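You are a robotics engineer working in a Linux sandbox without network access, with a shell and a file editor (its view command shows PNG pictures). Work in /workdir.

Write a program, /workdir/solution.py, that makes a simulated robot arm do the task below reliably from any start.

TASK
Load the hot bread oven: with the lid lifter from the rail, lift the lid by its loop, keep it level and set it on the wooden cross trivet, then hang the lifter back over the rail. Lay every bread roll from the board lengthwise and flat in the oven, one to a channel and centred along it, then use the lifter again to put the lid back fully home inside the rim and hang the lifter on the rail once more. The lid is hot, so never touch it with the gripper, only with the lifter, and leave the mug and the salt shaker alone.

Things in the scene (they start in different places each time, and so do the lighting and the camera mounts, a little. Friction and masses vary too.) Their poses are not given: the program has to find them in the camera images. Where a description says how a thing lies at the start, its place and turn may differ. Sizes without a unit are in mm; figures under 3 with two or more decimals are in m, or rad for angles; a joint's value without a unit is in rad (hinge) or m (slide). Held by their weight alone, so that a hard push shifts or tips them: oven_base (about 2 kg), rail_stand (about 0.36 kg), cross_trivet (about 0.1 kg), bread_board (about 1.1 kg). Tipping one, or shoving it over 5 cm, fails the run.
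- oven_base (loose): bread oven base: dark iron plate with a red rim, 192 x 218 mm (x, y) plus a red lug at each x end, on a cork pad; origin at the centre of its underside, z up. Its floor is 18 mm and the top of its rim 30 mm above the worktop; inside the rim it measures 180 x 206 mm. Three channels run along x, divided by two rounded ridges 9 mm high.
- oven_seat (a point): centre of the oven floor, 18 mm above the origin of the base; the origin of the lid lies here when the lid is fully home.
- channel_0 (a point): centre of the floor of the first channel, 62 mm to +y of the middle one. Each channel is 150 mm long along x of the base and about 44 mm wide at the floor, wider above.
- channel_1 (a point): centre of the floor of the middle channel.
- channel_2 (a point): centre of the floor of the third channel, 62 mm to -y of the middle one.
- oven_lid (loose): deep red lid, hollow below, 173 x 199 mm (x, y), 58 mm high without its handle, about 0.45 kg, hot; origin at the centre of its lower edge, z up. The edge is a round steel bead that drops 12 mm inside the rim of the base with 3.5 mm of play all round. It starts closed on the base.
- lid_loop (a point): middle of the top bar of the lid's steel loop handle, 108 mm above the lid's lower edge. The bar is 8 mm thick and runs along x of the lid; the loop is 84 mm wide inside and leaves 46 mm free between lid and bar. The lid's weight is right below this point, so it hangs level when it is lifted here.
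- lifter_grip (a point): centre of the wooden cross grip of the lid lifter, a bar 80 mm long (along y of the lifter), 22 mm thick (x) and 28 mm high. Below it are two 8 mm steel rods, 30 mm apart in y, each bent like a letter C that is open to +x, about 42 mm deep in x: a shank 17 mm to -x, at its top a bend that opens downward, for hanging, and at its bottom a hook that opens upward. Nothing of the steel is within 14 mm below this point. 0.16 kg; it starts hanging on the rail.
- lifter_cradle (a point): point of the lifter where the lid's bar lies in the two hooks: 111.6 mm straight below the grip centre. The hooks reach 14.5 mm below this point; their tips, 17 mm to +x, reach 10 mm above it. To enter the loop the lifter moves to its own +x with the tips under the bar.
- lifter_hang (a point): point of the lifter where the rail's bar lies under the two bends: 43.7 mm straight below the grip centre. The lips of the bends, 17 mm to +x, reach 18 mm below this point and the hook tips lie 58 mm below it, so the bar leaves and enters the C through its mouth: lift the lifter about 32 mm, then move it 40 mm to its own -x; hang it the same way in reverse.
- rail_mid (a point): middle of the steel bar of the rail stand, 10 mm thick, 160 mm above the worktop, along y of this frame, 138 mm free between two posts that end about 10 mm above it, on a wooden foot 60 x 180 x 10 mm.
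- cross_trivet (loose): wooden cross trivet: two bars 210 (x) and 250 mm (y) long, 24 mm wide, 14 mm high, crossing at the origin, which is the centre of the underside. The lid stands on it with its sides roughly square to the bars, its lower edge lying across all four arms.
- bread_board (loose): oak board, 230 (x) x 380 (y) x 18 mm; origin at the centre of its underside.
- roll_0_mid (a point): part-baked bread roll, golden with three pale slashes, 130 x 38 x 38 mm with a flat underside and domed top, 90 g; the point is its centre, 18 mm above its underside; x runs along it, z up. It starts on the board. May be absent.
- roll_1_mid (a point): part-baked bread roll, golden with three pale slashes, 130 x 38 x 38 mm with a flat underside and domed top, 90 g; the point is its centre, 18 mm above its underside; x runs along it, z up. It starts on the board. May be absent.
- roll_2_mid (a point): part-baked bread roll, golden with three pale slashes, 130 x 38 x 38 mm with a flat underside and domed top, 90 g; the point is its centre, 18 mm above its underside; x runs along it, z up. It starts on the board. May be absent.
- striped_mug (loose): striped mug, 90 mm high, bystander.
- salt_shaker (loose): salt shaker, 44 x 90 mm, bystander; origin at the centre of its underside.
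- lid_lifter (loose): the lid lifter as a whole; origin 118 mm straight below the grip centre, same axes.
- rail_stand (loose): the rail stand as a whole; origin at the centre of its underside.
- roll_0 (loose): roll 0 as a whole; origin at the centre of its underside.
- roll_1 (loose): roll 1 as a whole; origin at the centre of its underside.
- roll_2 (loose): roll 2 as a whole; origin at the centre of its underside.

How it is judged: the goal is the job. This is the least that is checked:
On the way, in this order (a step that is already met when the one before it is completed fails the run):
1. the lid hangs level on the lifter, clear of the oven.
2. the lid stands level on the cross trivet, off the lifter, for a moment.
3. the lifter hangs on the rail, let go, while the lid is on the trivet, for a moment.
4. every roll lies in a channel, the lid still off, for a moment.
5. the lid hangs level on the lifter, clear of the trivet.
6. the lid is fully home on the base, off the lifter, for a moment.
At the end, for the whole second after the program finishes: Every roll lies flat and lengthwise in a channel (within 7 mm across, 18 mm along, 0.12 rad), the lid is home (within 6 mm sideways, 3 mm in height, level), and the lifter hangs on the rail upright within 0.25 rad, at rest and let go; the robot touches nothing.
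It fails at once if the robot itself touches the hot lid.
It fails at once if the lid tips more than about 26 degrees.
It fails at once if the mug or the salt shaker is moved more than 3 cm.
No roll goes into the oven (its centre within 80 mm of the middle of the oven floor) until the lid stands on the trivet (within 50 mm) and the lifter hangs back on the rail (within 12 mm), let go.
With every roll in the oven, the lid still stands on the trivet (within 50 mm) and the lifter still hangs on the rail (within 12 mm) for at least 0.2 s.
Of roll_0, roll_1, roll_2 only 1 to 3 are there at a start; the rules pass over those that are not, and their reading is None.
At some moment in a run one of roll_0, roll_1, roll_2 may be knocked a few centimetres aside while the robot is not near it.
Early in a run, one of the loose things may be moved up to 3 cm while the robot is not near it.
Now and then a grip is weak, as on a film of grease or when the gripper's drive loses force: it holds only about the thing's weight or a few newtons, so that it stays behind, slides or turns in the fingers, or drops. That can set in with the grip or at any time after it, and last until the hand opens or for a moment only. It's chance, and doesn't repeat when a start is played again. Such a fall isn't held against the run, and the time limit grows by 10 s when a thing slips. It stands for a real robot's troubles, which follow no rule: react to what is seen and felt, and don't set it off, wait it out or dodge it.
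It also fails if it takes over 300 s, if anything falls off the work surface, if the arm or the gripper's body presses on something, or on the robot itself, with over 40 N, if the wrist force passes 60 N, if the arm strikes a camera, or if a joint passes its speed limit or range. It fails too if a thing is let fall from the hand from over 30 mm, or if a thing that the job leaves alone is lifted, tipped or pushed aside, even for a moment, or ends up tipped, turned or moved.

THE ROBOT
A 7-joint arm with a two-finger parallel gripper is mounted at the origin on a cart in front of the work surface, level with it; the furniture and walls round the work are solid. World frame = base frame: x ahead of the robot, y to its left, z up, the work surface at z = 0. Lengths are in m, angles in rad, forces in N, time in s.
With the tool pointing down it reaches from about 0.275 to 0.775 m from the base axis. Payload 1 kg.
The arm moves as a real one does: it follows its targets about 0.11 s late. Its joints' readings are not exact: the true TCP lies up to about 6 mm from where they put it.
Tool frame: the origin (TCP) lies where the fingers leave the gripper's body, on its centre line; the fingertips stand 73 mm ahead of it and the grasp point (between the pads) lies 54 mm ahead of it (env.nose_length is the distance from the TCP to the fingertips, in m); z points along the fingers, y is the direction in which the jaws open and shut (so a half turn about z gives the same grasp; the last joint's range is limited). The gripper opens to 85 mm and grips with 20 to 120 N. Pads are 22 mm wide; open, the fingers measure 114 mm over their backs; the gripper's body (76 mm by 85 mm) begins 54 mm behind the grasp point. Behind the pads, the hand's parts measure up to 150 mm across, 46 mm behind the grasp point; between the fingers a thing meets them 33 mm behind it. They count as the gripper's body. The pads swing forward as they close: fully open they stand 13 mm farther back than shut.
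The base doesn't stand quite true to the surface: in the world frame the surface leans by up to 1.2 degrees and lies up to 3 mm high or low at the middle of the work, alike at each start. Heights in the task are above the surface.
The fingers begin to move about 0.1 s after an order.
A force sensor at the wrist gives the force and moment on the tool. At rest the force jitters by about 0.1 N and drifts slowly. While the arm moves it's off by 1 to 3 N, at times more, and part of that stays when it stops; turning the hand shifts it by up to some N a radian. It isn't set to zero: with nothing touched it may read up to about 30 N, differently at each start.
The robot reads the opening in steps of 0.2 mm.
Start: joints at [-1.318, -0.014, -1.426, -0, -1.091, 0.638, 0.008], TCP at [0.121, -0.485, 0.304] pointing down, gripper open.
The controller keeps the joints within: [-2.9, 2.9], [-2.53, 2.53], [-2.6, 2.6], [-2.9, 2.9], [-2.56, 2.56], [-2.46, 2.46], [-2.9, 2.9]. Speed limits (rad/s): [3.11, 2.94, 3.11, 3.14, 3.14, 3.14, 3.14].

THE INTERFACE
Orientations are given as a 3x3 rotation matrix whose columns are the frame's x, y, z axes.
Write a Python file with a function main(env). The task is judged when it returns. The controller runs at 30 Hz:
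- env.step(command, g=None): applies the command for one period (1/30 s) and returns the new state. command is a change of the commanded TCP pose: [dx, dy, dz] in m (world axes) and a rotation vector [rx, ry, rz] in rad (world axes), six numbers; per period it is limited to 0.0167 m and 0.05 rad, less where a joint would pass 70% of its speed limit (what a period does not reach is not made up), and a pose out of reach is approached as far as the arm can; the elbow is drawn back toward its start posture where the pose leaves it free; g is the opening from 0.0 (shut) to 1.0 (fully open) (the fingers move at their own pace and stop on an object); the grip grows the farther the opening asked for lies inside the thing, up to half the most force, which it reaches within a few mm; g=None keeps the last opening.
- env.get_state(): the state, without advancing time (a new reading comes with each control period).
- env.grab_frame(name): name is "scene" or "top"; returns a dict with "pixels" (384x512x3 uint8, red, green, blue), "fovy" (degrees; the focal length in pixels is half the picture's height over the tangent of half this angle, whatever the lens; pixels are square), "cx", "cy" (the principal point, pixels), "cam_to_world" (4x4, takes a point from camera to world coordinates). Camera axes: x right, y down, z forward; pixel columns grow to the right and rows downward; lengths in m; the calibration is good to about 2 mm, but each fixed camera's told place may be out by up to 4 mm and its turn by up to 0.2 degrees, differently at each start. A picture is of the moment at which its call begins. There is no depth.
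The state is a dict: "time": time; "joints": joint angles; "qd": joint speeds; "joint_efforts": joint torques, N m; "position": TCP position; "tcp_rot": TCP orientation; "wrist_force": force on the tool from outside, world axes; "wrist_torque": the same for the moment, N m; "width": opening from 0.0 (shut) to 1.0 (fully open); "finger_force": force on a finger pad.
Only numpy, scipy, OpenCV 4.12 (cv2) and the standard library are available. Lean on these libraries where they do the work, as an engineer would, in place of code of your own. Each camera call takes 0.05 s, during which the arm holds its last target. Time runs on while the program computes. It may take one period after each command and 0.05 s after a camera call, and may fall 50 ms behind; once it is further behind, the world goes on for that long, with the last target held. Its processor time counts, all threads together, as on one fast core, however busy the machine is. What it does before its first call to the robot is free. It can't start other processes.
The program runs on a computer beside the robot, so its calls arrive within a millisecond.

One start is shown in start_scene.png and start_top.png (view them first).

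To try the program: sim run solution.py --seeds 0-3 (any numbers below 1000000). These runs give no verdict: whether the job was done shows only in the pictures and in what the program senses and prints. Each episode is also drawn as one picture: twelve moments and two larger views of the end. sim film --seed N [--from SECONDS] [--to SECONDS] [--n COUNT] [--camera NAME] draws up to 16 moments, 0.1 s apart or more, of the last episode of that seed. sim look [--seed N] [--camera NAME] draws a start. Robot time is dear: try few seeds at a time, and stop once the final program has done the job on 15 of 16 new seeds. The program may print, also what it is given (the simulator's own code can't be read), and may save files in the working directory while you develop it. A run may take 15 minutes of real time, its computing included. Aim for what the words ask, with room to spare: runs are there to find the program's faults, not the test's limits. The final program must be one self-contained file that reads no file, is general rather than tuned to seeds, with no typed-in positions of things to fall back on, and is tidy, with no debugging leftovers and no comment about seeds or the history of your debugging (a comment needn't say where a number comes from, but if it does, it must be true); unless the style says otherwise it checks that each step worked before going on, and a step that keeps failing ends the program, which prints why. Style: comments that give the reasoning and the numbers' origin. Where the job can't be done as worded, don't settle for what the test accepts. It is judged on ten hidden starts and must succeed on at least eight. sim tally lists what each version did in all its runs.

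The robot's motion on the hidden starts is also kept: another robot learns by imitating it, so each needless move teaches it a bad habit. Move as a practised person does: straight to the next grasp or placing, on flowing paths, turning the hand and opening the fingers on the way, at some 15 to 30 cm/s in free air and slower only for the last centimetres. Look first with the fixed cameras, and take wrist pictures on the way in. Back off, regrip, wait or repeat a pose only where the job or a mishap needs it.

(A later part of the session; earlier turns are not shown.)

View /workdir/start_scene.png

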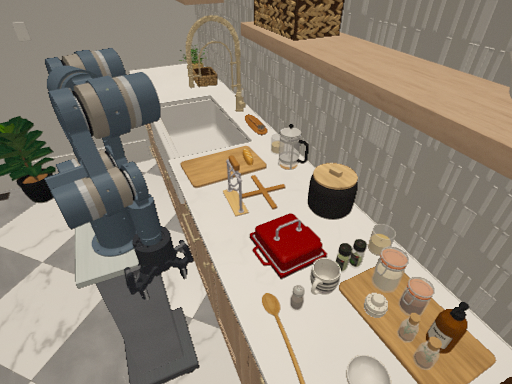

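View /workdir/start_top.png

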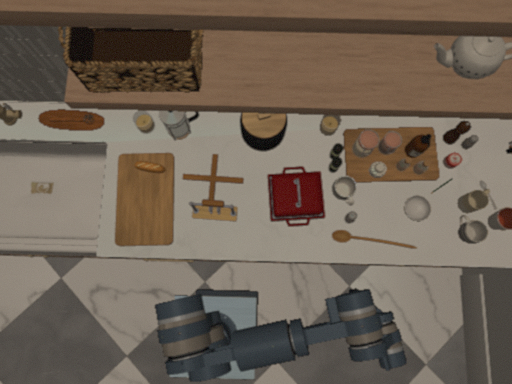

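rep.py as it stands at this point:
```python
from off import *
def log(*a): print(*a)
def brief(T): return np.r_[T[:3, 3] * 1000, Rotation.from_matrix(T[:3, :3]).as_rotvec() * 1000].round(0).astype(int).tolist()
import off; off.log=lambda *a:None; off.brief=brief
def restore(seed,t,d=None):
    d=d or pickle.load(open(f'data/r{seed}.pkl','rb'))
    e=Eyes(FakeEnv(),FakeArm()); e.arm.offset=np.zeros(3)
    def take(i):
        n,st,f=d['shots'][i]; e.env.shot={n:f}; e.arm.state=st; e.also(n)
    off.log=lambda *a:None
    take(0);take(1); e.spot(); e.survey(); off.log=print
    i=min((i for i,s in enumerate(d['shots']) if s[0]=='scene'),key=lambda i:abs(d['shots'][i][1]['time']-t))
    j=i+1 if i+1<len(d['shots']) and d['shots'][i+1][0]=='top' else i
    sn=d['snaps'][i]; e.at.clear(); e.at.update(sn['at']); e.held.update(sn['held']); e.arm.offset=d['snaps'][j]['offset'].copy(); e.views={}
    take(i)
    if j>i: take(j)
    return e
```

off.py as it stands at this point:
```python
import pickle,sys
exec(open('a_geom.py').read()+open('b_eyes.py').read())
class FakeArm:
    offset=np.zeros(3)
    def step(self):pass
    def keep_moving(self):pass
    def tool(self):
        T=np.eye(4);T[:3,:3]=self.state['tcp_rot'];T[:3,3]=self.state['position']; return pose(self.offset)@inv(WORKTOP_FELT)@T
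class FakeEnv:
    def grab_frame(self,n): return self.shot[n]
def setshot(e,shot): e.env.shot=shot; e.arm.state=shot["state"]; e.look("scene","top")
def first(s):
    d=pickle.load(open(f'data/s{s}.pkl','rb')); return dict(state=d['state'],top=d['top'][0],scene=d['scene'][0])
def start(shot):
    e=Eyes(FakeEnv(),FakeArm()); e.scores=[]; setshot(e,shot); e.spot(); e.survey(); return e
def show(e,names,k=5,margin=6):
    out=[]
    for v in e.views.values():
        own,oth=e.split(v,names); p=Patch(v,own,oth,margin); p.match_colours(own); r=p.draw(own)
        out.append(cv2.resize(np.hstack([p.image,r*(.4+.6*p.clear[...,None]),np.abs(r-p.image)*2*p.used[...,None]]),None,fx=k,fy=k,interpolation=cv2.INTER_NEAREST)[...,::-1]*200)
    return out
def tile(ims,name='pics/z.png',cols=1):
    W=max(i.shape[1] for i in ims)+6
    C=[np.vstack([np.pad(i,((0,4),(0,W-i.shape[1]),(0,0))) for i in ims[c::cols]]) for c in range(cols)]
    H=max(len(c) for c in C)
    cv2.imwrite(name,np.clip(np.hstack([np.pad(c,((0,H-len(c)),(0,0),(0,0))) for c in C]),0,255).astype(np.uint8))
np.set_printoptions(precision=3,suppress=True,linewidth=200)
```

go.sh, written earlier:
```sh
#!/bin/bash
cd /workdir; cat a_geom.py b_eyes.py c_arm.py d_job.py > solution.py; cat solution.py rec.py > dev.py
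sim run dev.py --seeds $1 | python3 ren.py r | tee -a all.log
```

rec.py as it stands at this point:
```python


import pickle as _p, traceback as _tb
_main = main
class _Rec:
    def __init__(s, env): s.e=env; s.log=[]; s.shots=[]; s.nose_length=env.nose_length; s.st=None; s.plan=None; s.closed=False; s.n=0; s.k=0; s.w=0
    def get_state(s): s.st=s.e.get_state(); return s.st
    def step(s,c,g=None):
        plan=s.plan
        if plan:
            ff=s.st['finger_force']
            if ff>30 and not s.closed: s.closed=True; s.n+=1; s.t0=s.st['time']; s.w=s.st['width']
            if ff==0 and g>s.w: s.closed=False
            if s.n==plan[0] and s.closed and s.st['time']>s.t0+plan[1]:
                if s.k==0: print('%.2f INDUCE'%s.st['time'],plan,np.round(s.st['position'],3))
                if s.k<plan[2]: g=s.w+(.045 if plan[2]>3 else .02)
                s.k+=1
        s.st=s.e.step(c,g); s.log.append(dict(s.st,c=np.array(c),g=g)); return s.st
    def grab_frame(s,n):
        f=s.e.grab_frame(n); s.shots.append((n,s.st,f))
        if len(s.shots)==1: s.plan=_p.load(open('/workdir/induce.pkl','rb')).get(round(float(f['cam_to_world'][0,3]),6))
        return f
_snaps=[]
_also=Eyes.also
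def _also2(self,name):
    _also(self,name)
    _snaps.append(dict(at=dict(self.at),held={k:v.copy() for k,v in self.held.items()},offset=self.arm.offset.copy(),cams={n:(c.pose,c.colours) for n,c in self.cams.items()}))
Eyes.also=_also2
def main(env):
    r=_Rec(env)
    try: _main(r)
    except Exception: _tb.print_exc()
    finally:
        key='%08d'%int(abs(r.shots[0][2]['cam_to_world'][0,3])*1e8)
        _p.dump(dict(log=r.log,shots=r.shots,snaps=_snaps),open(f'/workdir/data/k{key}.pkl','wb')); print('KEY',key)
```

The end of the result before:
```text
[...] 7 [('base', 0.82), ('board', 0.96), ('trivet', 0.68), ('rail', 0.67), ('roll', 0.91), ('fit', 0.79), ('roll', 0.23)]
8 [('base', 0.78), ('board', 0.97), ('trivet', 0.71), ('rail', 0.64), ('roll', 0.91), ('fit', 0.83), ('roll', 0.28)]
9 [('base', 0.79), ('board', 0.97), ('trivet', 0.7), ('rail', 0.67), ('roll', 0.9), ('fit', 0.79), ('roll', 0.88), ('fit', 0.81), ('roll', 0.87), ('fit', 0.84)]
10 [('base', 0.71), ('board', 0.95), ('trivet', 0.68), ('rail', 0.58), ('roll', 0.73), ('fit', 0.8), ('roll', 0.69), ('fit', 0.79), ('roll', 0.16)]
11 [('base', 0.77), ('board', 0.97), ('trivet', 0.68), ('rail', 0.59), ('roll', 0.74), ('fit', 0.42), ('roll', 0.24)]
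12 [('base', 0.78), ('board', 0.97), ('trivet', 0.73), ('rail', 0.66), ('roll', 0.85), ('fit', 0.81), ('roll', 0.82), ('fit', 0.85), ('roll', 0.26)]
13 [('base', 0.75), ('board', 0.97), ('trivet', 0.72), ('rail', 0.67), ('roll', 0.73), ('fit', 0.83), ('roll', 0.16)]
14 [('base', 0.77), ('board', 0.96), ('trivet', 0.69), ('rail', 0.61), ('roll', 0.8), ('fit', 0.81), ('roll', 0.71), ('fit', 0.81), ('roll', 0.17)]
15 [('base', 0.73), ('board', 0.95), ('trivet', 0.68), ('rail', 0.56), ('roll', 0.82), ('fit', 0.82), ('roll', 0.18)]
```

```bash
cd /workdir; export OMP_NUM_THREADS=1; python3 - <<'E'
from rep import *
import off
rf=Eyes.refine; ims=[]
def rf2(self,names,*a,**k):
    b=self.at.get(names[0])
    if names[0] in ROLLS and not k: ims.extend(show(self,names,k=7,margin=8))
    r=rf(self,names,*a,**k)
    if names[0] in ROLLS: print(round(float(r),2),brief(inv(b)@self.at[names[0]])); ims.extend(show(self,names,k=7,margin=8))
    return r
Eyes.refine=rf2
e=start(first(11)); e.refine(['roll0'],ON_WORKTOP,blurs=(1.2,.5))
tile(ims,cols=2)
E
```

View /workdir/pics/z.png

```text
0.42 [7, -10, 0, 0, 0, 1]
0.8 [1, 1, 0, 0, 0, 17]
0.82 [0, 0, 0, 0, 0, -1]
```

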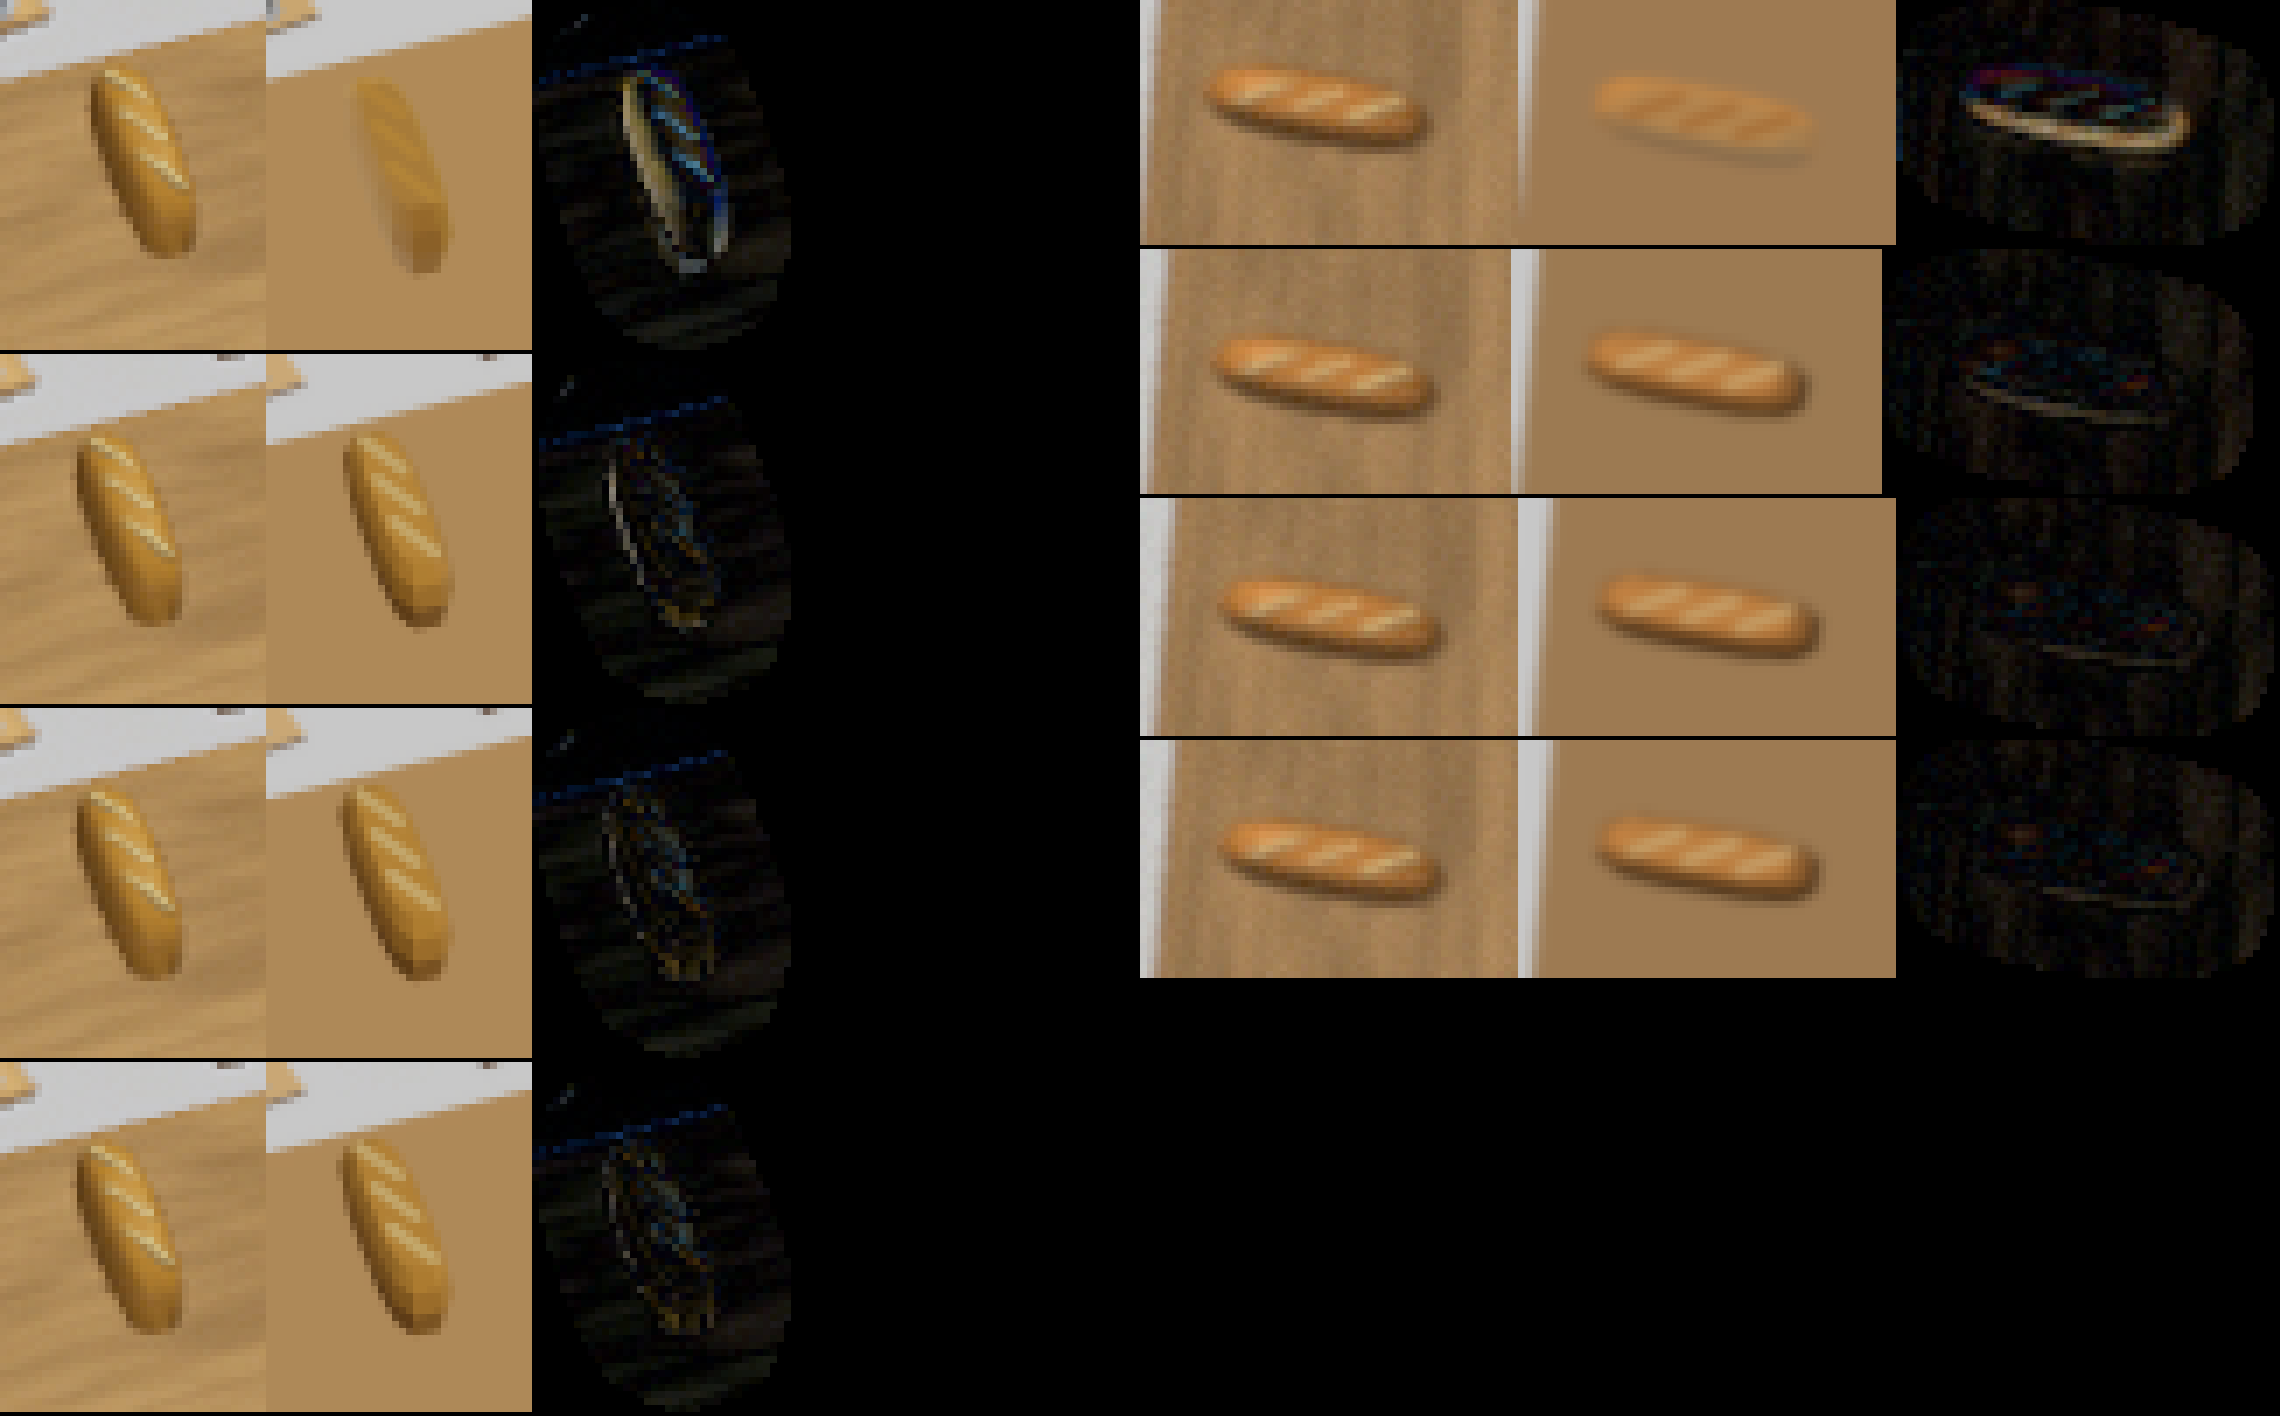

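```bash
cd /workdir; export OMP_NUM_THREADS=1; python3 - <<'E'
def rep(f,a,b):
    s=open(f).read(); assert s.count(a)==1,(s.count(a),a); open(f,'w').write(s.replace(a,b))
rep('b_eyes.py','''            if score < 0.3 or not self.refine([name], ON_WORKTOP) > SEEN:
''','''            # Rolls were seen to match at over 0.6, bare board at under 0.3.
            if score < 0.4 or not self.refine([name], ON_WORKTOP, blurs=(2.0, 1.2, 0.5)) > SEEN:
''')
rep('d_job.py','''        self.held["lid"] = (self.held["lifter"] @ pose(-CRADLE * UP, -self.side * np.pi / 2) @ pose(-LOOP_Z * UP))''','''        self.held["lid"] = self.held["lifter"] @ pose(-CRADLE * UP, -self.side * np.pi / 2) @ pose(-LOOP_Z * UP)''')
rep('d_job.py','''        tight = self.height_near(sides, 0.02, set(self.at) - {name}).max() > self.at[name][2, 3] + 0.005
        tight = tight or self.rolls[name]
''','''        beside = self.height_near(sides, 0.02, set(self.at) - {name}).max() - self.at[name][2, 3]
        tight = beside > 0.005 or self.rolls[name]
''')
rep('d_job.py','''        # Next to another thing the fingers open only 6 mm wider than the roll on each side, feel their
        # way down, and come straight back out.
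''','''        # Next to another thing, or for a toppled roll, the fingers open only about 6 mm wider than the roll
        # on each side, feel their way down, and come straight back out.
''')
rep('d_job.py','# on its side it is 3 mm narrower','# on its side it reads 3 mm less')
E
python3 - <<'E'
from rep import *
import off
rf=Eyes.refine
def rf2(self,names,*a,**k):
    r=rf(self,names,*a,**k)
    if names[0] in ROLLS: L.append(round(float(r),2))
    return r
Eyes.refine=rf2
for s in range(16):
    L=[]; e=start(first(s)); print(s,L)
E
cat a_geom.py b_eyes.py c_arm.py d_job.py > solution.py; python3 -m pyflakes solution.py; awk 'length>120' solution.py; sim run solution.py --seeds 100-103
```

```text
0 [0.86, 0.87, 0.87, 0.87, 0.85, 0.86]
1 [0.85, 0.86]
2 [0.81, 0.82, 0.82, 0.82]
3 [0.83, 0.82]
4 [0.85, 0.87, 0.82, 0.84, 0.86, 0.86]
5 [0.79, 0.8]
6 [0.86, 0.86, 0.84, 0.86, 0.85, 0.85]
7 [0.81, 0.83]
8 [0.85, 0.86]
9 [0.81, 0.82, 0.83, 0.84, 0.85, 0.86]
10 [0.81, 0.82, 0.8, 0.82]
11 [0.81, 0.81]
12 [0.81, 0.82, 0.86, 0.87]
13 [0.84, 0.84]
14 [0.81, 0.83, 0.81, 0.82]
15 [0.83, 0.85]
seed 100: ran (100.32 s)
  peaks (forces smoothed over 0.04 s; joint_speed as a share of its limit): {'wrist_N': 44.48, 'joint_speed': 0.59}
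  printed:
    At 6.7 s: the grip went weak.
    At 62.7 s: earlier work needs doing again.
    At 65.0 s: the grip went weak.
    Done.
      roll0 in channel 0: -2 mm along, -4 mm across, -0.01 rad askew
      roll1 in channel 2: -3 mm along, -2 mm across, 0.02 rad askew
      roll2 in channel 1: -2 mm along, -5 mm across, 0.01 rad askew
      lid home: 1 mm from the middle
      lifter on the rail: 0.05 rad from upright
seed 101: ran (63.38 s)
  peaks (forces smoothed over 0.04 s; joint_speed as a share of its limit): {'wrist_N': 23.98, 'joint_speed': 0.6}
  printed:
    At 40.4 s: earlier work needs doing again.
    Done.
      roll0 in channel 1: -4 mm along, -0 mm across, -0.01 rad askew
      roll1 in channel 0: -2 mm along, -0 mm across, -0.01 rad askew
      roll2 in channel 2: 0 mm along, -0 mm across, 0.01 rad askew
      lid home: 2 mm from the middle
      lifter on the rail: 0.02 rad from upright
seed 102: ran (2.3 s)
  peaks (forces smoothed over 0.04 s; joint_speed as a share of its limit): {'wrist_N': 2.12, 'joint_speed': 0.23}
  printed:
    Stopped: there is no roll on the board.
seed 103: ran (54.35 s)
  peaks (forces smoothed over 0.04 s; joint_speed as a share of its limit): {'wrist_N': 27.37, 'joint_speed': 0.6}
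  printed:
    Done.
      roll0 in channel 2: -4 mm along, -0 mm across, 0.01 rad askew
      roll1 in channel 1: -2 mm along, -2 mm across, -0.00 rad askew
      roll2 in channel 0: -5 mm along, -1 mm across, -0.00 rad askew
      lid home: 0 mm from the middle
      lifter on the rail: 0.03 rad from upright
seed 100 drawn, picture: /workdir/pics/film_49_100.png
seed 101 drawn, picture: /workdir/pics/film_49_101.png
seed 102 drawn, picture: /workdir/pics/film_49_102.png
seed 103 drawn, picture: /workdir/pics/film_49_103.png
4 run
```

View /workdir/pics/film_49_102.png

View /workdir/pics/film_49_100.png

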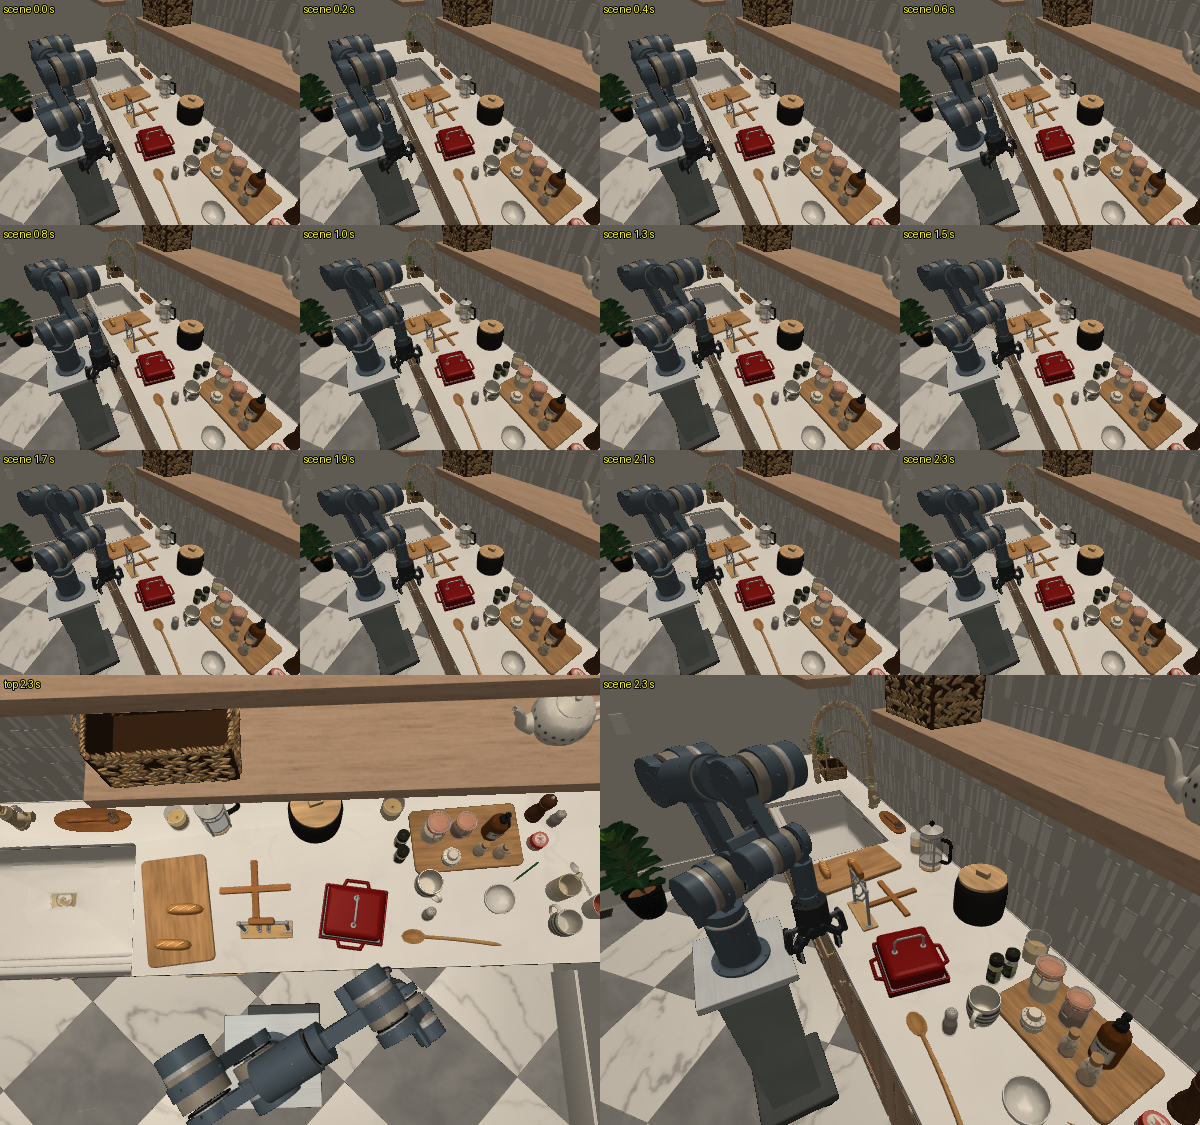

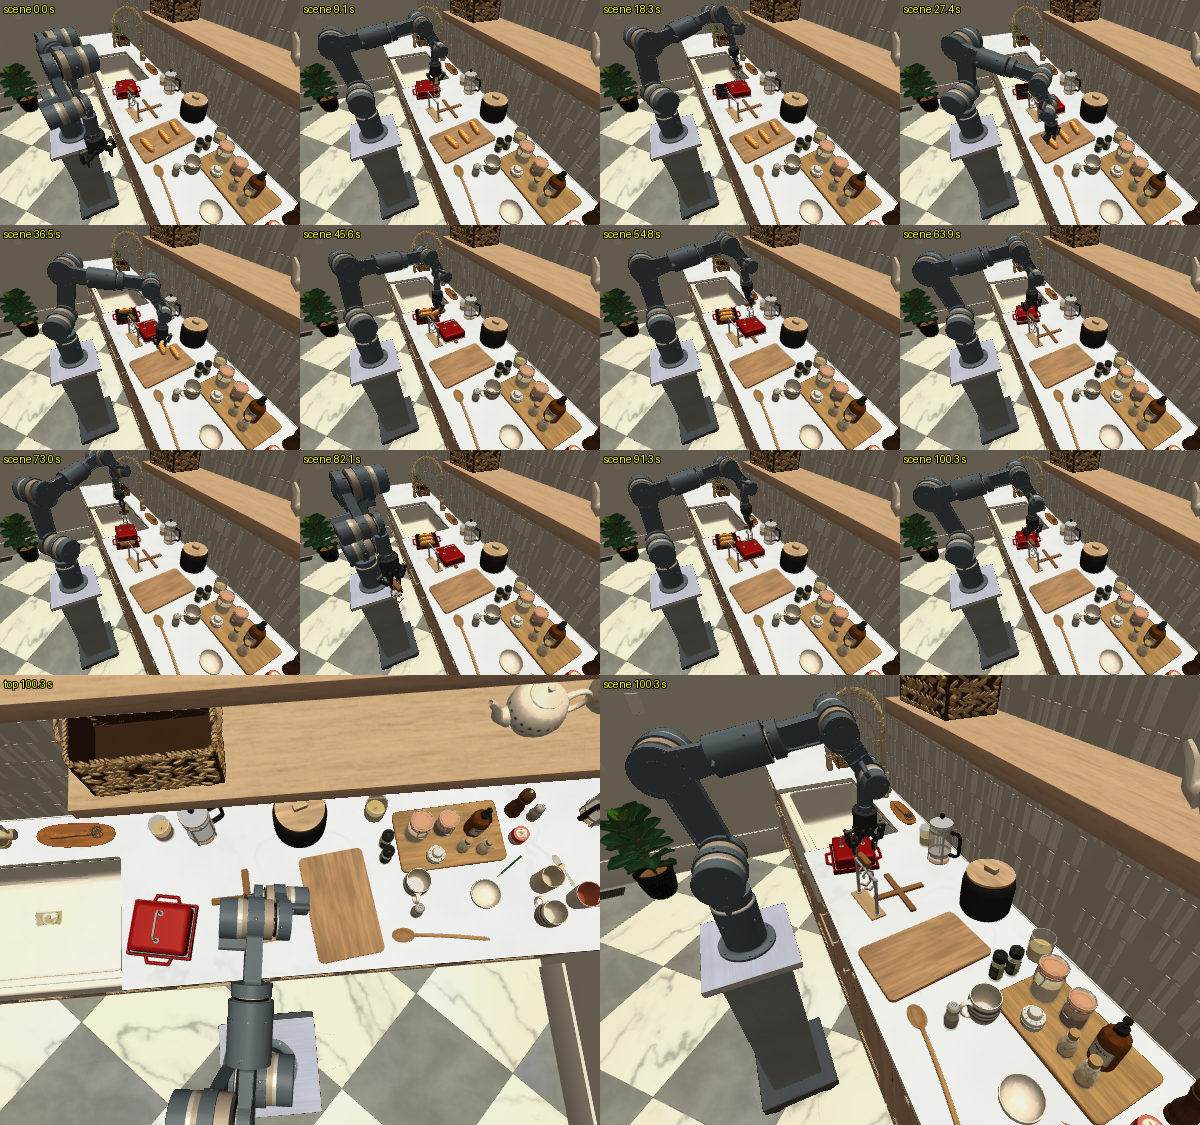

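```bash
cd /workdir; export OMP_NUM_THREADS=1; cat ren.py; cat > snap.py <<'E'
import pickle
def main(env):
    st=env.get_state(); a=env.grab_frame('scene'); b=env.grab_frame('top')
    key='%08d'%int(abs(a['cam_to_world'][0,3])*1e8)
    pickle.dump(dict(state=st,scene=[a],top=[b]),open(f'/workdir/data/k{key}.pkl','wb')); print('KEY',key)
E
cat > lg.py <<'E'


def brief(T): return np.r_[T[:3, 3] * 1000, Rotation.from_matrix(T[:3, :3]).as_rotvec() * 1000].round(0).astype(int).tolist()
def _t(o):
    a=getattr(o,'arm',o); return '%.2f'%a.state['time']
def _wrap(cls,name,after=None,before=None):
    f=getattr(cls,name)
    def g(self,*a,**k):
        pre=before(self,*a,**k) if before else None
        r=f(self,*a,**k)
        if after:
            m=after(self,pre,r,*a,**k)
            if m is not None: print(_t(self),name,*m)
        return r
    g.__name__=name; setattr(cls,name,g)
def _cur(e,n): return e.held[n] if n in e.held else e.at[n]
_wrap(Eyes,'follow',lambda s,p,r,*n:(n,list(s.views),round(float(r),2),brief(inv(p)@s.at[n[0]]))+(('oven',brief(inv(s.at['base'])@s.at[n[0]])) if n[0] in ROLLS and norm(s.at[n[0]][:2,3]-s.at['base'][:2,3])<.13 else ()),lambda s,*n:s.at[n[0]])
_wrap(Eyes,'search',lambda s,p,r,n,o:('jump',n) if r else None)
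_wrap(Eyes,'locate_hand',lambda s,p,r:((s.arm.offset*1000).round(1),))
_wrap(Eyes,'follow_lifter_on_rail',lambda s,p,r:(round(float(r),2),brief(inv(s.at["rail"] @ pose((0, 0, RAIL_Z + HANG), np.pi)) @ s.at["lifter"])))
_wrap(Eyes,'hunt',lambda s,p,r,n,*a,**k:(n,round(float(r),2),brief(s.at[n])))
_wrap(Eyes,'roll_angle',lambda s,p,r,n:(n,r))
_wrap(Eyes,'survey',lambda s,p,r:({n:brief(T) for n,T in s.at.items()},))
_wrap(Eyes,'refine',lambda s,p,r,n,*a,**k:(n,round(float(r),2),brief(inv(p)@_cur(s,n[0]))) if n[0] in s.held or list(n)==['lid'] else None,lambda s,n,*a,**k:_cur(s,n[0]))
_wrap(Arm,'lower',lambda s,p,r,T,*a,**k:('met',brief(inv(T)@s.tool())) if r else None)
_wrap(Job,'grip',lambda s,p,r,n,*a,**k:(n,round(s.arm.width(),4),round(s.arm.state['finger_force'])))
_wrap(Job,'lid_hangs',lambda s,p,r:(round(s.unloaded-s.arm.lift_force(6),1),))
for _n in 'take_lifter hang_lifter hook_lid carry_lid pick_roll place_roll right_roll rescue_lifter recover find_lost final_check lower_on_rail'.split():
    _wrap(Job,_n,None,lambda s,*a,_n=_n:print(_t(s),'==',_n,*a))
E
sed -i 's/cat solution.py rec.py/cat solution.py lg.py rec.py/' go.sh
sim run snap.py --seeds 16-55,100-103 | python3 ren.py s | tail -3; ./go.sh 100,101 > last.log; cut -c1-330 last.log
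```

```text
import sys,re,os
seed=None
for l in sys.stdin:
    m=re.match(r'seed (\d+):',l)
    if m: seed=m.group(1)
    m=re.search(r'KEY (\d+)',l)
    if m: os.rename(f'data/k{m.group(1)}.pkl',f'data/{sys.argv[1]}{seed}.pkl')
    else: print(l,end='')
  peaks (forces smoothed over 0.04 s; joint_speed as a share of its limit): {'wrist_N': 0.05, 'joint_speed': 0.0}
  printed:
44 run
seed 100: ran (87.93 s)
  peaks (forces smoothed over 0.04 s; joint_speed as a share of its limit): {'wrist_N': 46.57, 'joint_speed': 0.59}
  printed:
    0.12 == take_lifter
    0.23 search jump ['lifter']
    0.30 follow_lifter_on_rail 0.41 [-1, -25, 0, 0, -13, 0]
    1.73 survey {'base': [483, 326, 0, 0, 0, -188], 'board': [521, -291, 0, 0, 0, -1462], 'trivet': [572, 31, 0, 0, 0, 37], 'rail': [438, 14, 0, 0, 0, 114], 'lid': [483, 326, 18, 0, 0, -188], 'lifter': [435, 38, 204, -20, -1, -3028], 'roll0': [631, -256, 18, 0, 0, 1516], 'roll1': [531, -294, 18, 0, 0, -1499], 'roll2': [404, -315
    2.78 locate_hand [ 1.1 -0.9  0. ]
    2.85 follow ('rail', 'lifter') ['scene'] 0.81 [0, 0, 0, 0, 0, 0]
    2.92 follow_lifter_on_rail 0.47 [-1, -25, 0, 0, -22, 0]
    3.17 follow ('base', 'lid') ['scene', 'top'] 0.92 [0, 0, 0, 0, 0, 3]
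    4.07 grip lifter 0.0213 61
    4.07 == hook_lid trivet
    6.65 locate_hand [ 1.1 -1.2  0. ]
    6.72 follow ('base', 'lid') ['scene'] 0.84 [0, 0, 0, 0, 0, 0]
    6.78 refine ['lifter'] 0.57 [0, 0, 0, -6, 0, 0]
    7.85 follow ('trivet',) ['scene', 'top'] 0.94 [0, 0, 0, 0, 0, 1]
    7.92 follow ('rail',) ['scene', 'top'] 0.88 [0, 0, 0, 0, 0, 5]
    7.92 == carry_lid trivet
    8.52 lid_hangs 3.5
    11.23 locate_hand [ 1.5 -0.4  0. ]
    11.48 refine ['lid'] 0.91 [-1, -5, -2, -35, 15, 5]
    12.25 == hang_lifter
    13.97 locate_hand [ 1.4 -0.4  0. ]
    14.00 follow ('rail',) ['scene'] 0.76 [0, 0, 0, 0, 0, 0]
    14.07 refine ['lifter'] 0.49 [0, 1, 3, 26, 0, 0]
    14.23 refine ['lid'] 0.88 [3, -1, -3, -18, 8, -6]
    14.52 follow ('board',) ['scene', 'top'] 0.86 [-1, 0, 0, 0, 0, 3]
    14.58 follow ('roll0',) ['scene', 'top'] 0.9 [0, 0, 0, 0, 0, 2]
    14.65 follow ('roll1',) ['scene', 'top'] 0.86 [0, 0, 0, 0, 0, 1]
    14.65 search jump ('roll2',)
    14.78 follow ('roll2',) ['scene', 'top'] 0.84 [-3, 36, 0, 0, 0, -2]
    15.38 == pick_roll roll2
    17.50 locate_hand [1.5 0.6 0. ]
    17.57 follow ('roll2',) ['scene'] 0.91 [0, 0, 0, 0, 0, 0]
    17.75 follow_lifter_on_rail 0.62 [3, 2, 0, 0, 62, 0]
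    18.52 grip roll2 0.0359 65
    18.52 == place_roll roll2
    21.77 locate_hand [ 0.9 -1.   0. ]
    21.83 follow ('base',) ['scene'] 0.84 [0, 0, 0, 0, 0, 0]
    21.90 refine ['roll2'] 0.68 [2, 0, 0, 0, -5, 0]
    22.05 follow ('roll0',) ['scene', 'top'] 0.9 [0, 0, 0, 0, 0, 1]
    22.15 follow ('roll1',) ['scene', 'top'] 0.86 [0, 0, 0, 0, 0, 2]
    22.78 == pick_roll roll1
    26.00 locate_hand [1.  0.1 0. ]
    26.07 follow ('roll1',) ['scene'] 0.9 [0, 0, 0, 0, 0, 0]
    26.25 follow_lifter_on_rail 0.57 [3, 2, 0, 0, 58, 0]
    26.32 follow ('roll2',) ['scene', 'top'] 0.86 [-1, -1, 0, 0, 0, -8] oven [-1, 61, 18, 0, 0, -8]
    27.02 grip roll1 0.0359 66
    27.02 == place_roll roll1
    29.82 locate_hand [ 0.7 -0.7  0. ]
    29.90 follow ('base',) ['scene'] 0.82 [0, 0, 0, 0, 0, 0]
    29.97 refine ['roll1'] 0.74 [1, 0, -1, 0, -9, 0]
    30.12 follow ('roll0',) ['scene', 'top'] 0.9 [0, 0, 0, 0, 0, 1]
    30.92 == pick_roll roll0
    33.83 locate_hand [ 0.4 -0.2  0. ]
    33.87 follow ('roll0',) ['scene'] 0.9 [0, 0, 0, 0, 0, 0]
    34.08 follow_lifter_on_rail 0.57 [3, 2, 0, 0, 58, 0]
    34.15 follow ('roll2',) ['scene', 'top'] 0.83 [0, 0, 0, 0, 0, 1] oven [-2, 60, 18, 0, 0, -7]
    34.25 follow ('roll1',) ['scene', 'top'] 0.87 [-1, -2, 0, 0, 0, -5] oven [-1, -2, 18, 0, 0, -5]
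    34.85 grip roll0 0.0359 67
    34.85 == place_roll roll0
    37.47 locate_hand [ 0.4 -0.6  0. ]
    37.53 follow ('base',) ['scene'] 0.78 [0, 0, 0, 0, 0, 0]
    37.63 refine ['roll0'] 0.7 [0, 0, -1, 0, 9, 0]
    38.28 lower met [-1, 1, -5, -2, -1, 0]
    38.38 == take_lifter
    40.50 locate_hand [ 0.6 -0.5  0. ]
    40.60 follow ('rail', 'lifter') ['scene'] 0.8 [0, 0, 0, 0, 0, 0]
    40.67 follow_lifter_on_rail 0.38 [2, 2, 0, 0, 57, 0]
    40.82 follow ('roll0',) ['scene', 'top'] 0.83 [-1, 0, 0, 0, 0, -3] oven [-1, -62, 18, 0, 0, -3]
    40.88 follow ('roll1',) ['scene', 'top'] 0.89 [0, -1, 0, 0, 0, 3] oven [-1, -2, 18, 0, 0, -3]
    40.95 follow ('roll2',) ['scene', 'top'] 0.84 [0, -1, 0, 0, 0, 2] oven [-2, 60, 18, 0, 0, -5]
    41.52 grip lifter 0.0213 63
    41.52 == hook_lid base
    44.00 locate_hand [1.1 0.5 0. ]
    44.10 refine ('lid',) 0.86 [-1, -2, 0, 0, 0, 4]
    44.10 follow ('lid',) ['scene'] 0.86 [0, 0, 0, 0, 0, 0]
    44.17 refine ['lifter'] 0.58 [0, -2, 0, -10, 0, 0]
    45.17 follow ('base',) ['scene', 'top'] 0.89 [0, 0, 0, 0, 0, 0]
    45.27 follow ('roll0',) ['scene', 'top'] 0.84 [-1, 0, 0, 0, 0, 12] oven [-2, -61, 18, 0, 0, 10]
    45.33 follow ('roll1',) ['scene', 'top'] 0.89 [0, 0, 0, 0, 0, 1] oven [-2, -2, 18, 0, 0, -1]
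    45.40 follow ('roll2',) ['scene', 'top'] 0.89 [0, 0, 0, 0, 0, 7] oven [-2, 59, 18, 0, 0, 2]
    45.40 == carry_lid base
    45.93 lid_hangs 3.6
    48.55 locate_hand [ 1.1 -0.2  0. ]
    48.80 refine ['lid'] 0.85 [0, -3, -2, -9, -5, -7]
    49.77 == hang_lifter
    51.65 locate_hand [ 0.8 -0.1  0. ]
    51.72 follow ('rail',) ['scene'] 0.8 [0, 0, 0, 0, 0, 0]
    51.82 refine ['lifter'] 0.51 [0, 1, 4, 16, 0, 0]
    51.98 refine ['lid'] 0.7 [1, 3, 4, -29, 2, 7]
    53.02 == final_check
    53.65 follow_lifter_on_rail 0.46 [2, 1, 0, 0, 49, 0]
    53.95 refine ['lid'] 0.81 [0, -5, 5, 5, -4, -3]
    At 54.0 s: earlier work needs doing again.
    53.95 == recover
    54.25 == take_lifter
    54.97 locate_hand [ 0.9 -0.1  0. ]
    55.00 follow ('rail', 'lifter') ['scene'] 0.79 [0, 0, 0, 0, 0, 0]
    55.07 follow_lifter_on_rail 0.45 [2, 0, 0, 0, 50, 0]
    55.98 grip lifter 0.0213 62
    55.98 == hook_lid base
    58.57 locate_hand [ 1.  -0.2 -0. ]
    58.60 refine ('lid',) 0.68 [0, 1, 0, 0, 0, -1]
    58.60 follow ('lid',) ['scene'] 0.68 [0, 0, 0, 0, 0, 0]
    58.67 refine ['lifter'] 0.59 [0, -2, -1, -1, 0, 0]
    59.80 follow ('base',) ['scene', 'top'] 0.6 [0, 0, 0, 0, 0, 0]
    59.90 follow ('roll0',) ['scene', 'top'] 0.0 [0, 0, 0, 0, 0, 0] oven [-2, -62, 18, 0, 0, 10]
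    60.00 follow ('roll1',) ['scene', 'top'] 0.0 [0, 0, 0, 0, 0, 0] oven [-2, -3, 18, 0, 0, -1]
    60.00 search jump ('roll2',)
    60.17 follow ('roll2',) ['scene', 'top'] 0.26 [0, 0, 0, 0, 0, 0] oven [-2, 59, 18, 0, 0, 2]
    60.17 == carry_lid trivet
    60.83 lid_hangs 3.6
    63.78 locate_hand [ 1.7  0.9 -0. ]
    63.97 refine ['lid'] 0.89 [-2, -6, -2, -35, 13, -1]
    64.80 == find_lost
    67.97 follow ('rail',) ['scene', 'top'] 0.85 [0, 0, 0, 0, 0, 0]
    68.07 follow ('base',) ['scene', 'top'] 0.67 [0, 0, 0, 0, 0, 0]
    68.20 refine ('lid',) 0.91 [1, -5, 0, 0, 0, -1]
    68.20 follow ('lid',) ['scene', 'top'] 0.91 [1, -5, 0, 0, 0, -1]
    69.40 hunt roll2 0.65 [480, 322, 20, 0, 2, -179]
    70.03 roll_angle roll2 0
    71.37 hunt roll0 0.82 [469, 264, 21, -1, -9, -180]
    71.97 roll_angle roll0 0
    73.23 hunt roll1 0.84 [491, 383, 19, 1, 11, -182]
    73.97 roll_angle roll1 0
    73.97 == hook_lid base
    76.42 locate_hand [ 1.5  0.9 -0. ]
    76.45 refine ('lid',) 0.87 [0, 0, 0, 0, 0, 0]
    76.45 follow ('lid',) ['scene'] 0.87 [0, 0, 0, 0, 0, 0]
    76.55 refine ['lifter'] 0.65 [0, -1, -2, -1, 0, 0]
    77.65 follow ('base',) ['scene', 'top'] 0.9 [0, 0, 0, 0, 0, 0]
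    77.72 follow ('roll0',) ['scene', 'top'] 0.86 [0, 0, 0, 0, 0, 6] oven [-3, -64, 21, 0, -9, 10]
    77.82 follow ('roll1',) ['scene', 'top'] 0.89 [0, 0, 0, 0, 0, 2] oven [-3, 58, 19, 0, 11, 5]
    77.88 follow ('roll2',) ['scene', 'top'] 0.9 [0, 0, 0, 0, 0, -1] oven [-3, -5, 20, 0, 2, 5]
    77.88 == carry_lid base
    78.42 lid_hangs 3.0
    81.10 locate_hand [ 1.4  0.1 -0. ]
    81.38 refine ['lid'] 0.86 [2, -3, -1, -13, -7, -10]
    82.38 == hang_lifter
    84.30 locate_hand [ 0.9  0.  -0. ]
    84.37 follow ('rail',) ['scene'] 0.81 [0, 0, 0, 0, 0, 0]
    84.47 refine ['lifter'] 0.51 [0, 1, 3, 19, 0, 0]
    84.57 refine ['lid'] 0.71 [1, 5, 2, -27, -1, 8]
    85.67 == final_check
    86.30 follow_lifter_on_rail 0.46 [3, 1, 0, 0, 58, 0]
    86.63 refine ['lid'] 0.8 [0, -6, 5, 6, -3, -3]
    Done.
      roll0 in channel 2: -3 mm along, -2 mm across, 0.01 rad askew
      roll1 in channel 0: -3 mm along, -4 mm across, 0.01 rad askew
      roll2 in channel 1: -3 mm along, -5 mm across, 0.00 rad askew
      lid home: 2 mm from the middle
      lifter on the rail: 0.06 rad from upright
seed 101: ran (63.45 s)
  peaks (forces smoothed over 0.04 s; joint_speed as a share of its limit): {'wrist_N': 23.65, 'joint_speed': 0.6}
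  printed:
    0.12 == take_lifter
    0.23 search jump ['lifter']
    0.33 follow_lifter_on_rail 0.59 [0, 7, 0, 0, -6, 0]
    1.80 survey {'base': [493, -243, 0, 0, 0, 38], 'board': [508, 316, 0, 0, 0, -1503], 'trivet': [570, 31, 0, 0, 0, -8], 'rail': [428, 40, 0, 0, 0, -32], 'lid': [493, -243, 18, 0, 0, 38], 'lifter': [428, 33, 204, 9, 0, 3110], 'roll0': [499, 344, 18, 0, 0, -1478], 'roll1': [617, 345, 18, 0, 0, -1512], 'roll2': [383, 335, 18, 0, 
    2.75 locate_hand [-0.9  1.   0. ]
    2.82 follow ('rail', 'lifter') ['scene'] 0.86 [0, 0, 0, 0, 0, 0]
    2.85 follow_lifter_on_rail 0.52 [-1, 6, 0, 0, -14, 0]
    3.07 follow ('base', 'lid') ['scene', 'top'] 0.93 [0, 1, 0, 0, 0, -1]
    3.73 grip lifter 0.0213 59
    3.73 == hook_lid trivet
    6.15 locate_hand [-0.5  3.1  0. ]
    6.22 follow ('base', 'lid') ['scene'] 0.94 [0, 0, 0, 0, 0, 0]
    6.28 refine ['lifter'] 0.6 [0, 2, 2, -7, 0, 0]
    7.38 follow ('trivet',) ['scene', 'top'] 0.83 [0, 0, 0, 0, 0, 2]
    7.48 follow ('rail',) ['scene', 'top'] 0.91 [0, 0, 0, 0, 0, 0]
    7.48 == carry_lid trivet
    8.02 lid_hangs 3.7
    10.47 locate_hand [-0.5  4.   0. ]
    10.68 refine ['lid'] 0.93 [-2, 1, -1, 4, 8, 1]
    11.48 == hang_lifter
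    13.17 locate_hand [-0.6  4.5  0. ]
    13.27 follow ('rail',) ['scene'] 0.87 [0, 0, 0, 0, 0, 0]
    13.37 refine ['lifter'] 0.55 [0, 3, 1, -9, 0, 0]
    13.47 refine ['lid'] 0.91 [-1, 2, 0, -2, 4, -1]
    13.68 follow ('board',) ['scene', 'top'] 0.92 [1, -1, 0, 0, 0, 0]
    13.75 follow ('roll0',) ['scene', 'top'] 0.82 [0, 0, 0, 0, 0, -7]
    13.82 follow ('roll1',) ['scene', 'top'] 0.77 [0, 0, 0, 0, 0, 2]
    13.88 follow ('roll2',) ['scene', 'top'] 0.9 [0, 0, 0, 0, 0, -2]
    14.62 == pick_roll roll2
    16.67 locate_hand [-1.   5.2  0. ]
    16.70 follow ('roll2',) ['scene'] 0.87 [0, 0, 0, 0, 0, 0]
    16.92 follow_lifter_on_rail 0.65 [2, 3, 0, 0, 43, 0]
    17.68 grip roll2 0.0359 65
    17.68 == place_roll roll2
    20.83 locate_hand [-0.9  5.6  0. ]
    20.93 follow ('base',) ['scene'] 0.9 [0, 0, 0, 0, 0, 0]
    21.00 refine ['roll2'] 0.72 [-3, 0, 0, 0, 6, 0]
    21.15 follow ('roll0',) ['scene', 'top'] 0.86 [0, 0, 0, 0, 0, 7]
    21.22 follow ('roll1',) ['scene', 'top'] 0.86 [0, 0, 0, 0, 0, -1]
    21.85 == pick_roll roll0
    24.97 locate_hand [-1.3  5.4  0. ]
    25.03 follow ('roll0',) ['scene'] 0.7 [0, 0, 0, 0, 0, 0]
    25.22 follow_lifter_on_rail 0.65 [2, 3, 0, 0, 44, 0]
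    25.28 follow ('roll2',) ['scene', 'top'] 0.93 [-3, 0, 0, 0, 0, -7] oven [-3, -62, 18, 0, 0, -7]
    25.98 grip roll0 0.0359 66
    25.98 == place_roll roll0
    28.73 locate_hand [-1.1  5.6  0. ]
    28.80 follow ('base',) ['scene'] 0.92 [0, 0, 0, 0, 0, 0]
    28.87 refine ['roll0'] 0.74 [-4, 0, 0, 0, 5, 0]
    29.05 follow ('roll1',) ['scene', 'top'] 0.85 [0, 0, 0, 0, 0, 0]
    29.75 == pick_roll roll1
    32.67 locate_hand [-2.2  4.4  0. ]
    32.70 follow ('roll1',) ['scene'] 0.77 [0, 0, 0, 0, 0, 0]
    32.88 follow_lifter_on_rail 0.66 [2, 3, 0, 0, 42, 0]
    32.95 follow ('roll2',) ['scene', 'top'] 0.76 [-4, -1, 0, 0, 0, -1] oven [-6, -63, 18, 0, 0, -8]
    33.05 follow ('roll0',) ['scene', 'top'] 0.92 [-3, 0, 0, 0, 0, -5] oven [-3, 0, 18, 0, 0, -5]
    33.68 grip roll1 0.0359 68
    33.68 == place_roll roll1
    36.27 locate_hand [-1.7  5.2  0. ]
    36.33 follow ('base',) ['scene'] 0.84 [0, 0, 0, 0, 0, 0]
    36.43 refine ['roll1'] 0.75 [-2, 0, -1, 0, 13, 0]
    37.28 == take_lifter
    39.20 locate_hand [-1.4  5.2  0. ]
    39.27 follow ('rail', 'lifter') ['scene'] 0.86 [0, 0, 0, 0, 0, 0]
    39.30 follow_lifter_on_rail 0.51 [1, 3, 0, 0, 25, 0]
    39.45 follow ('roll0',) ['scene', 'top'] 0.91 [-1, 0, 0, 0, 0, 1] oven [-3, 0, 18, 0, 0, -4]
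    39.58 follow ('roll1',) ['scene', 'top'] 0.92 [-1, 0, 0, 0, 0, -10] oven [-1, 62, 18, 0, 0, -10]
    39.58 search jump ('roll2',)
    39.78 follow ('roll2',) ['scene', 'top'] 0.91 [-18, -2, 0, 0, 0, 6] oven [-24, -65, 18, 0, 0, -1]
    40.42 roll_angle roll2 0
    At 40.4 s: earlier work needs doing again.
    40.42 == recover
    40.72 == pick_roll roll2
    42.90 locate_hand [-0.9  5.7  0. ]
    42.93 follow ('roll2',) ['scene'] 0.94 [0, 0, 0, 0, 0, 0] oven [-24, -65, 18, 0, 0, -1]
    43.12 follow_lifter_on_rail 0.67 [2, 3, 0, 0, 40, 0]
    43.18 follow ('roll0',) ['scene', 'top'] 0.86 [-1, 0, 0, 0, 0, -5] oven [-4, 0, 18, 0, 0, -10]
    43.25 follow ('roll1',) ['scene', 'top'] 0.83 [-1, 0, 0, 0, 0, 1] oven [-2, 62, 18, 0, 0, -9]
    44.82 grip roll2 0.0359 60
    44.82 == place_roll roll2
    46.00 locate_hand [-0.6  6.   0. ]
    46.10 follow ('base',) ['scene'] 0.87 [0, 0, 0, 0, 0, 0]
    46.17 refine ['roll2'] 0.48 [0, 0, 0, 0, 11, 0]
    47.02 == take_lifter
    49.17 locate_hand [-0.5  5.9  0. ]
    49.20 follow ('rail', 'lifter') ['scene'] 0.86 [0, 0, 0, 0, 0, 0]
    49.27 follow_lifter_on_rail 0.52 [1, 3, 0, 0, 27, 0]
    49.42 follow ('roll0',) ['scene', 'top'] 0.94 [0, 0, 0, 0, 0, 0] oven [-4, 0, 18, 0, 0, -10]
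    49.48 follow ('roll1',) ['scene', 'top'] 0.92 [0, 0, 0, 0, 0, -3] oven [-2, 62, 18, 0, 0, -12]
    49.58 follow ('roll2',) ['scene', 'top'] 0.95 [0, 0, 0, 0, 0, 7] oven [0, -62, 18, 0, 0, 7]
    50.18 grip lifter 0.0213 61
    50.18 == hook_lid base
    52.48 locate_hand [-0.8  5.7  0. ]
    52.57 refine ('lid',) 0.95 [0, 1, 0, 0, 0, -1]
    52.57 follow ('lid',) ['scene'] 0.95 [0, 0, 0, 0, 0, 0]
    52.63 refine ['lifter'] 0.57 [0, -3, 1, -7, 0, 0]
    53.80 follow ('base',) ['scene', 'top'] 0.91 [0, 0, 0, 0, 0, -1]
    53.90 follow ('roll0',) ['scene', 'top'] 0.94 [0, 0, 0, 0, 0, 0] oven [-4, 0, 18, 0, 0, -8]
    53.97 follow ('roll1',) ['scene', 'top'] 0.92 [0, 0, 0, 0, 0, 0] oven [-2, 62, 18, 0, 0, -11]
    54.03 follow ('roll2',) ['scene', 'top'] 0.95 [0, 0, 0, 0, 0, 1] oven [0, -62, 18, 0, 0, 9]
    54.03 == carry_lid base
    54.57 lid_hangs 3.5
    56.95 locate_hand [-0.2  5.8  0. ]
    57.13 refine ['lid'] 0.92 [-1, 0, -1, -25, 5, -2]
    58.17 == hang_lifter
    59.88 locate_hand [-0.2  6.1  0. ]
    59.98 follow ('rail',) ['scene'] 0.88 [0, 0, 0, 0, 0, 0]
    60.05 refine ['lifter'] 0.55 [0, -1, 0, -2, 0, 0]
    60.22 refine ['lid'] 0.9 [1, 0, -1, -6, -5, 14]
    61.25 == final_check
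    61.88 follow_lifter_on_rail 0.62 [1, -1, 0, 0, 20, 0]
    62.15 refine ['lid'] 0.89 [-1, -1, 1, -5, -2, 1]
    Done.
      roll0 in channel 1: -4 mm along, -0 mm across, -0.01 rad askew
      roll1 in channel 0: -2 mm along, -0 mm across, -0.01 rad askew
      roll2 in channel 2: 0 mm along, -0 mm across, 0.01 rad askew
      lid home: 1 mm from the middle
      lifter on the rail: 0.02 rad from upright
seed 100 drawn, picture: /workdir/pics/film_95_100.png
seed 101 drawn, picture: /workdir/pics/film_95_101.png
2 run
```

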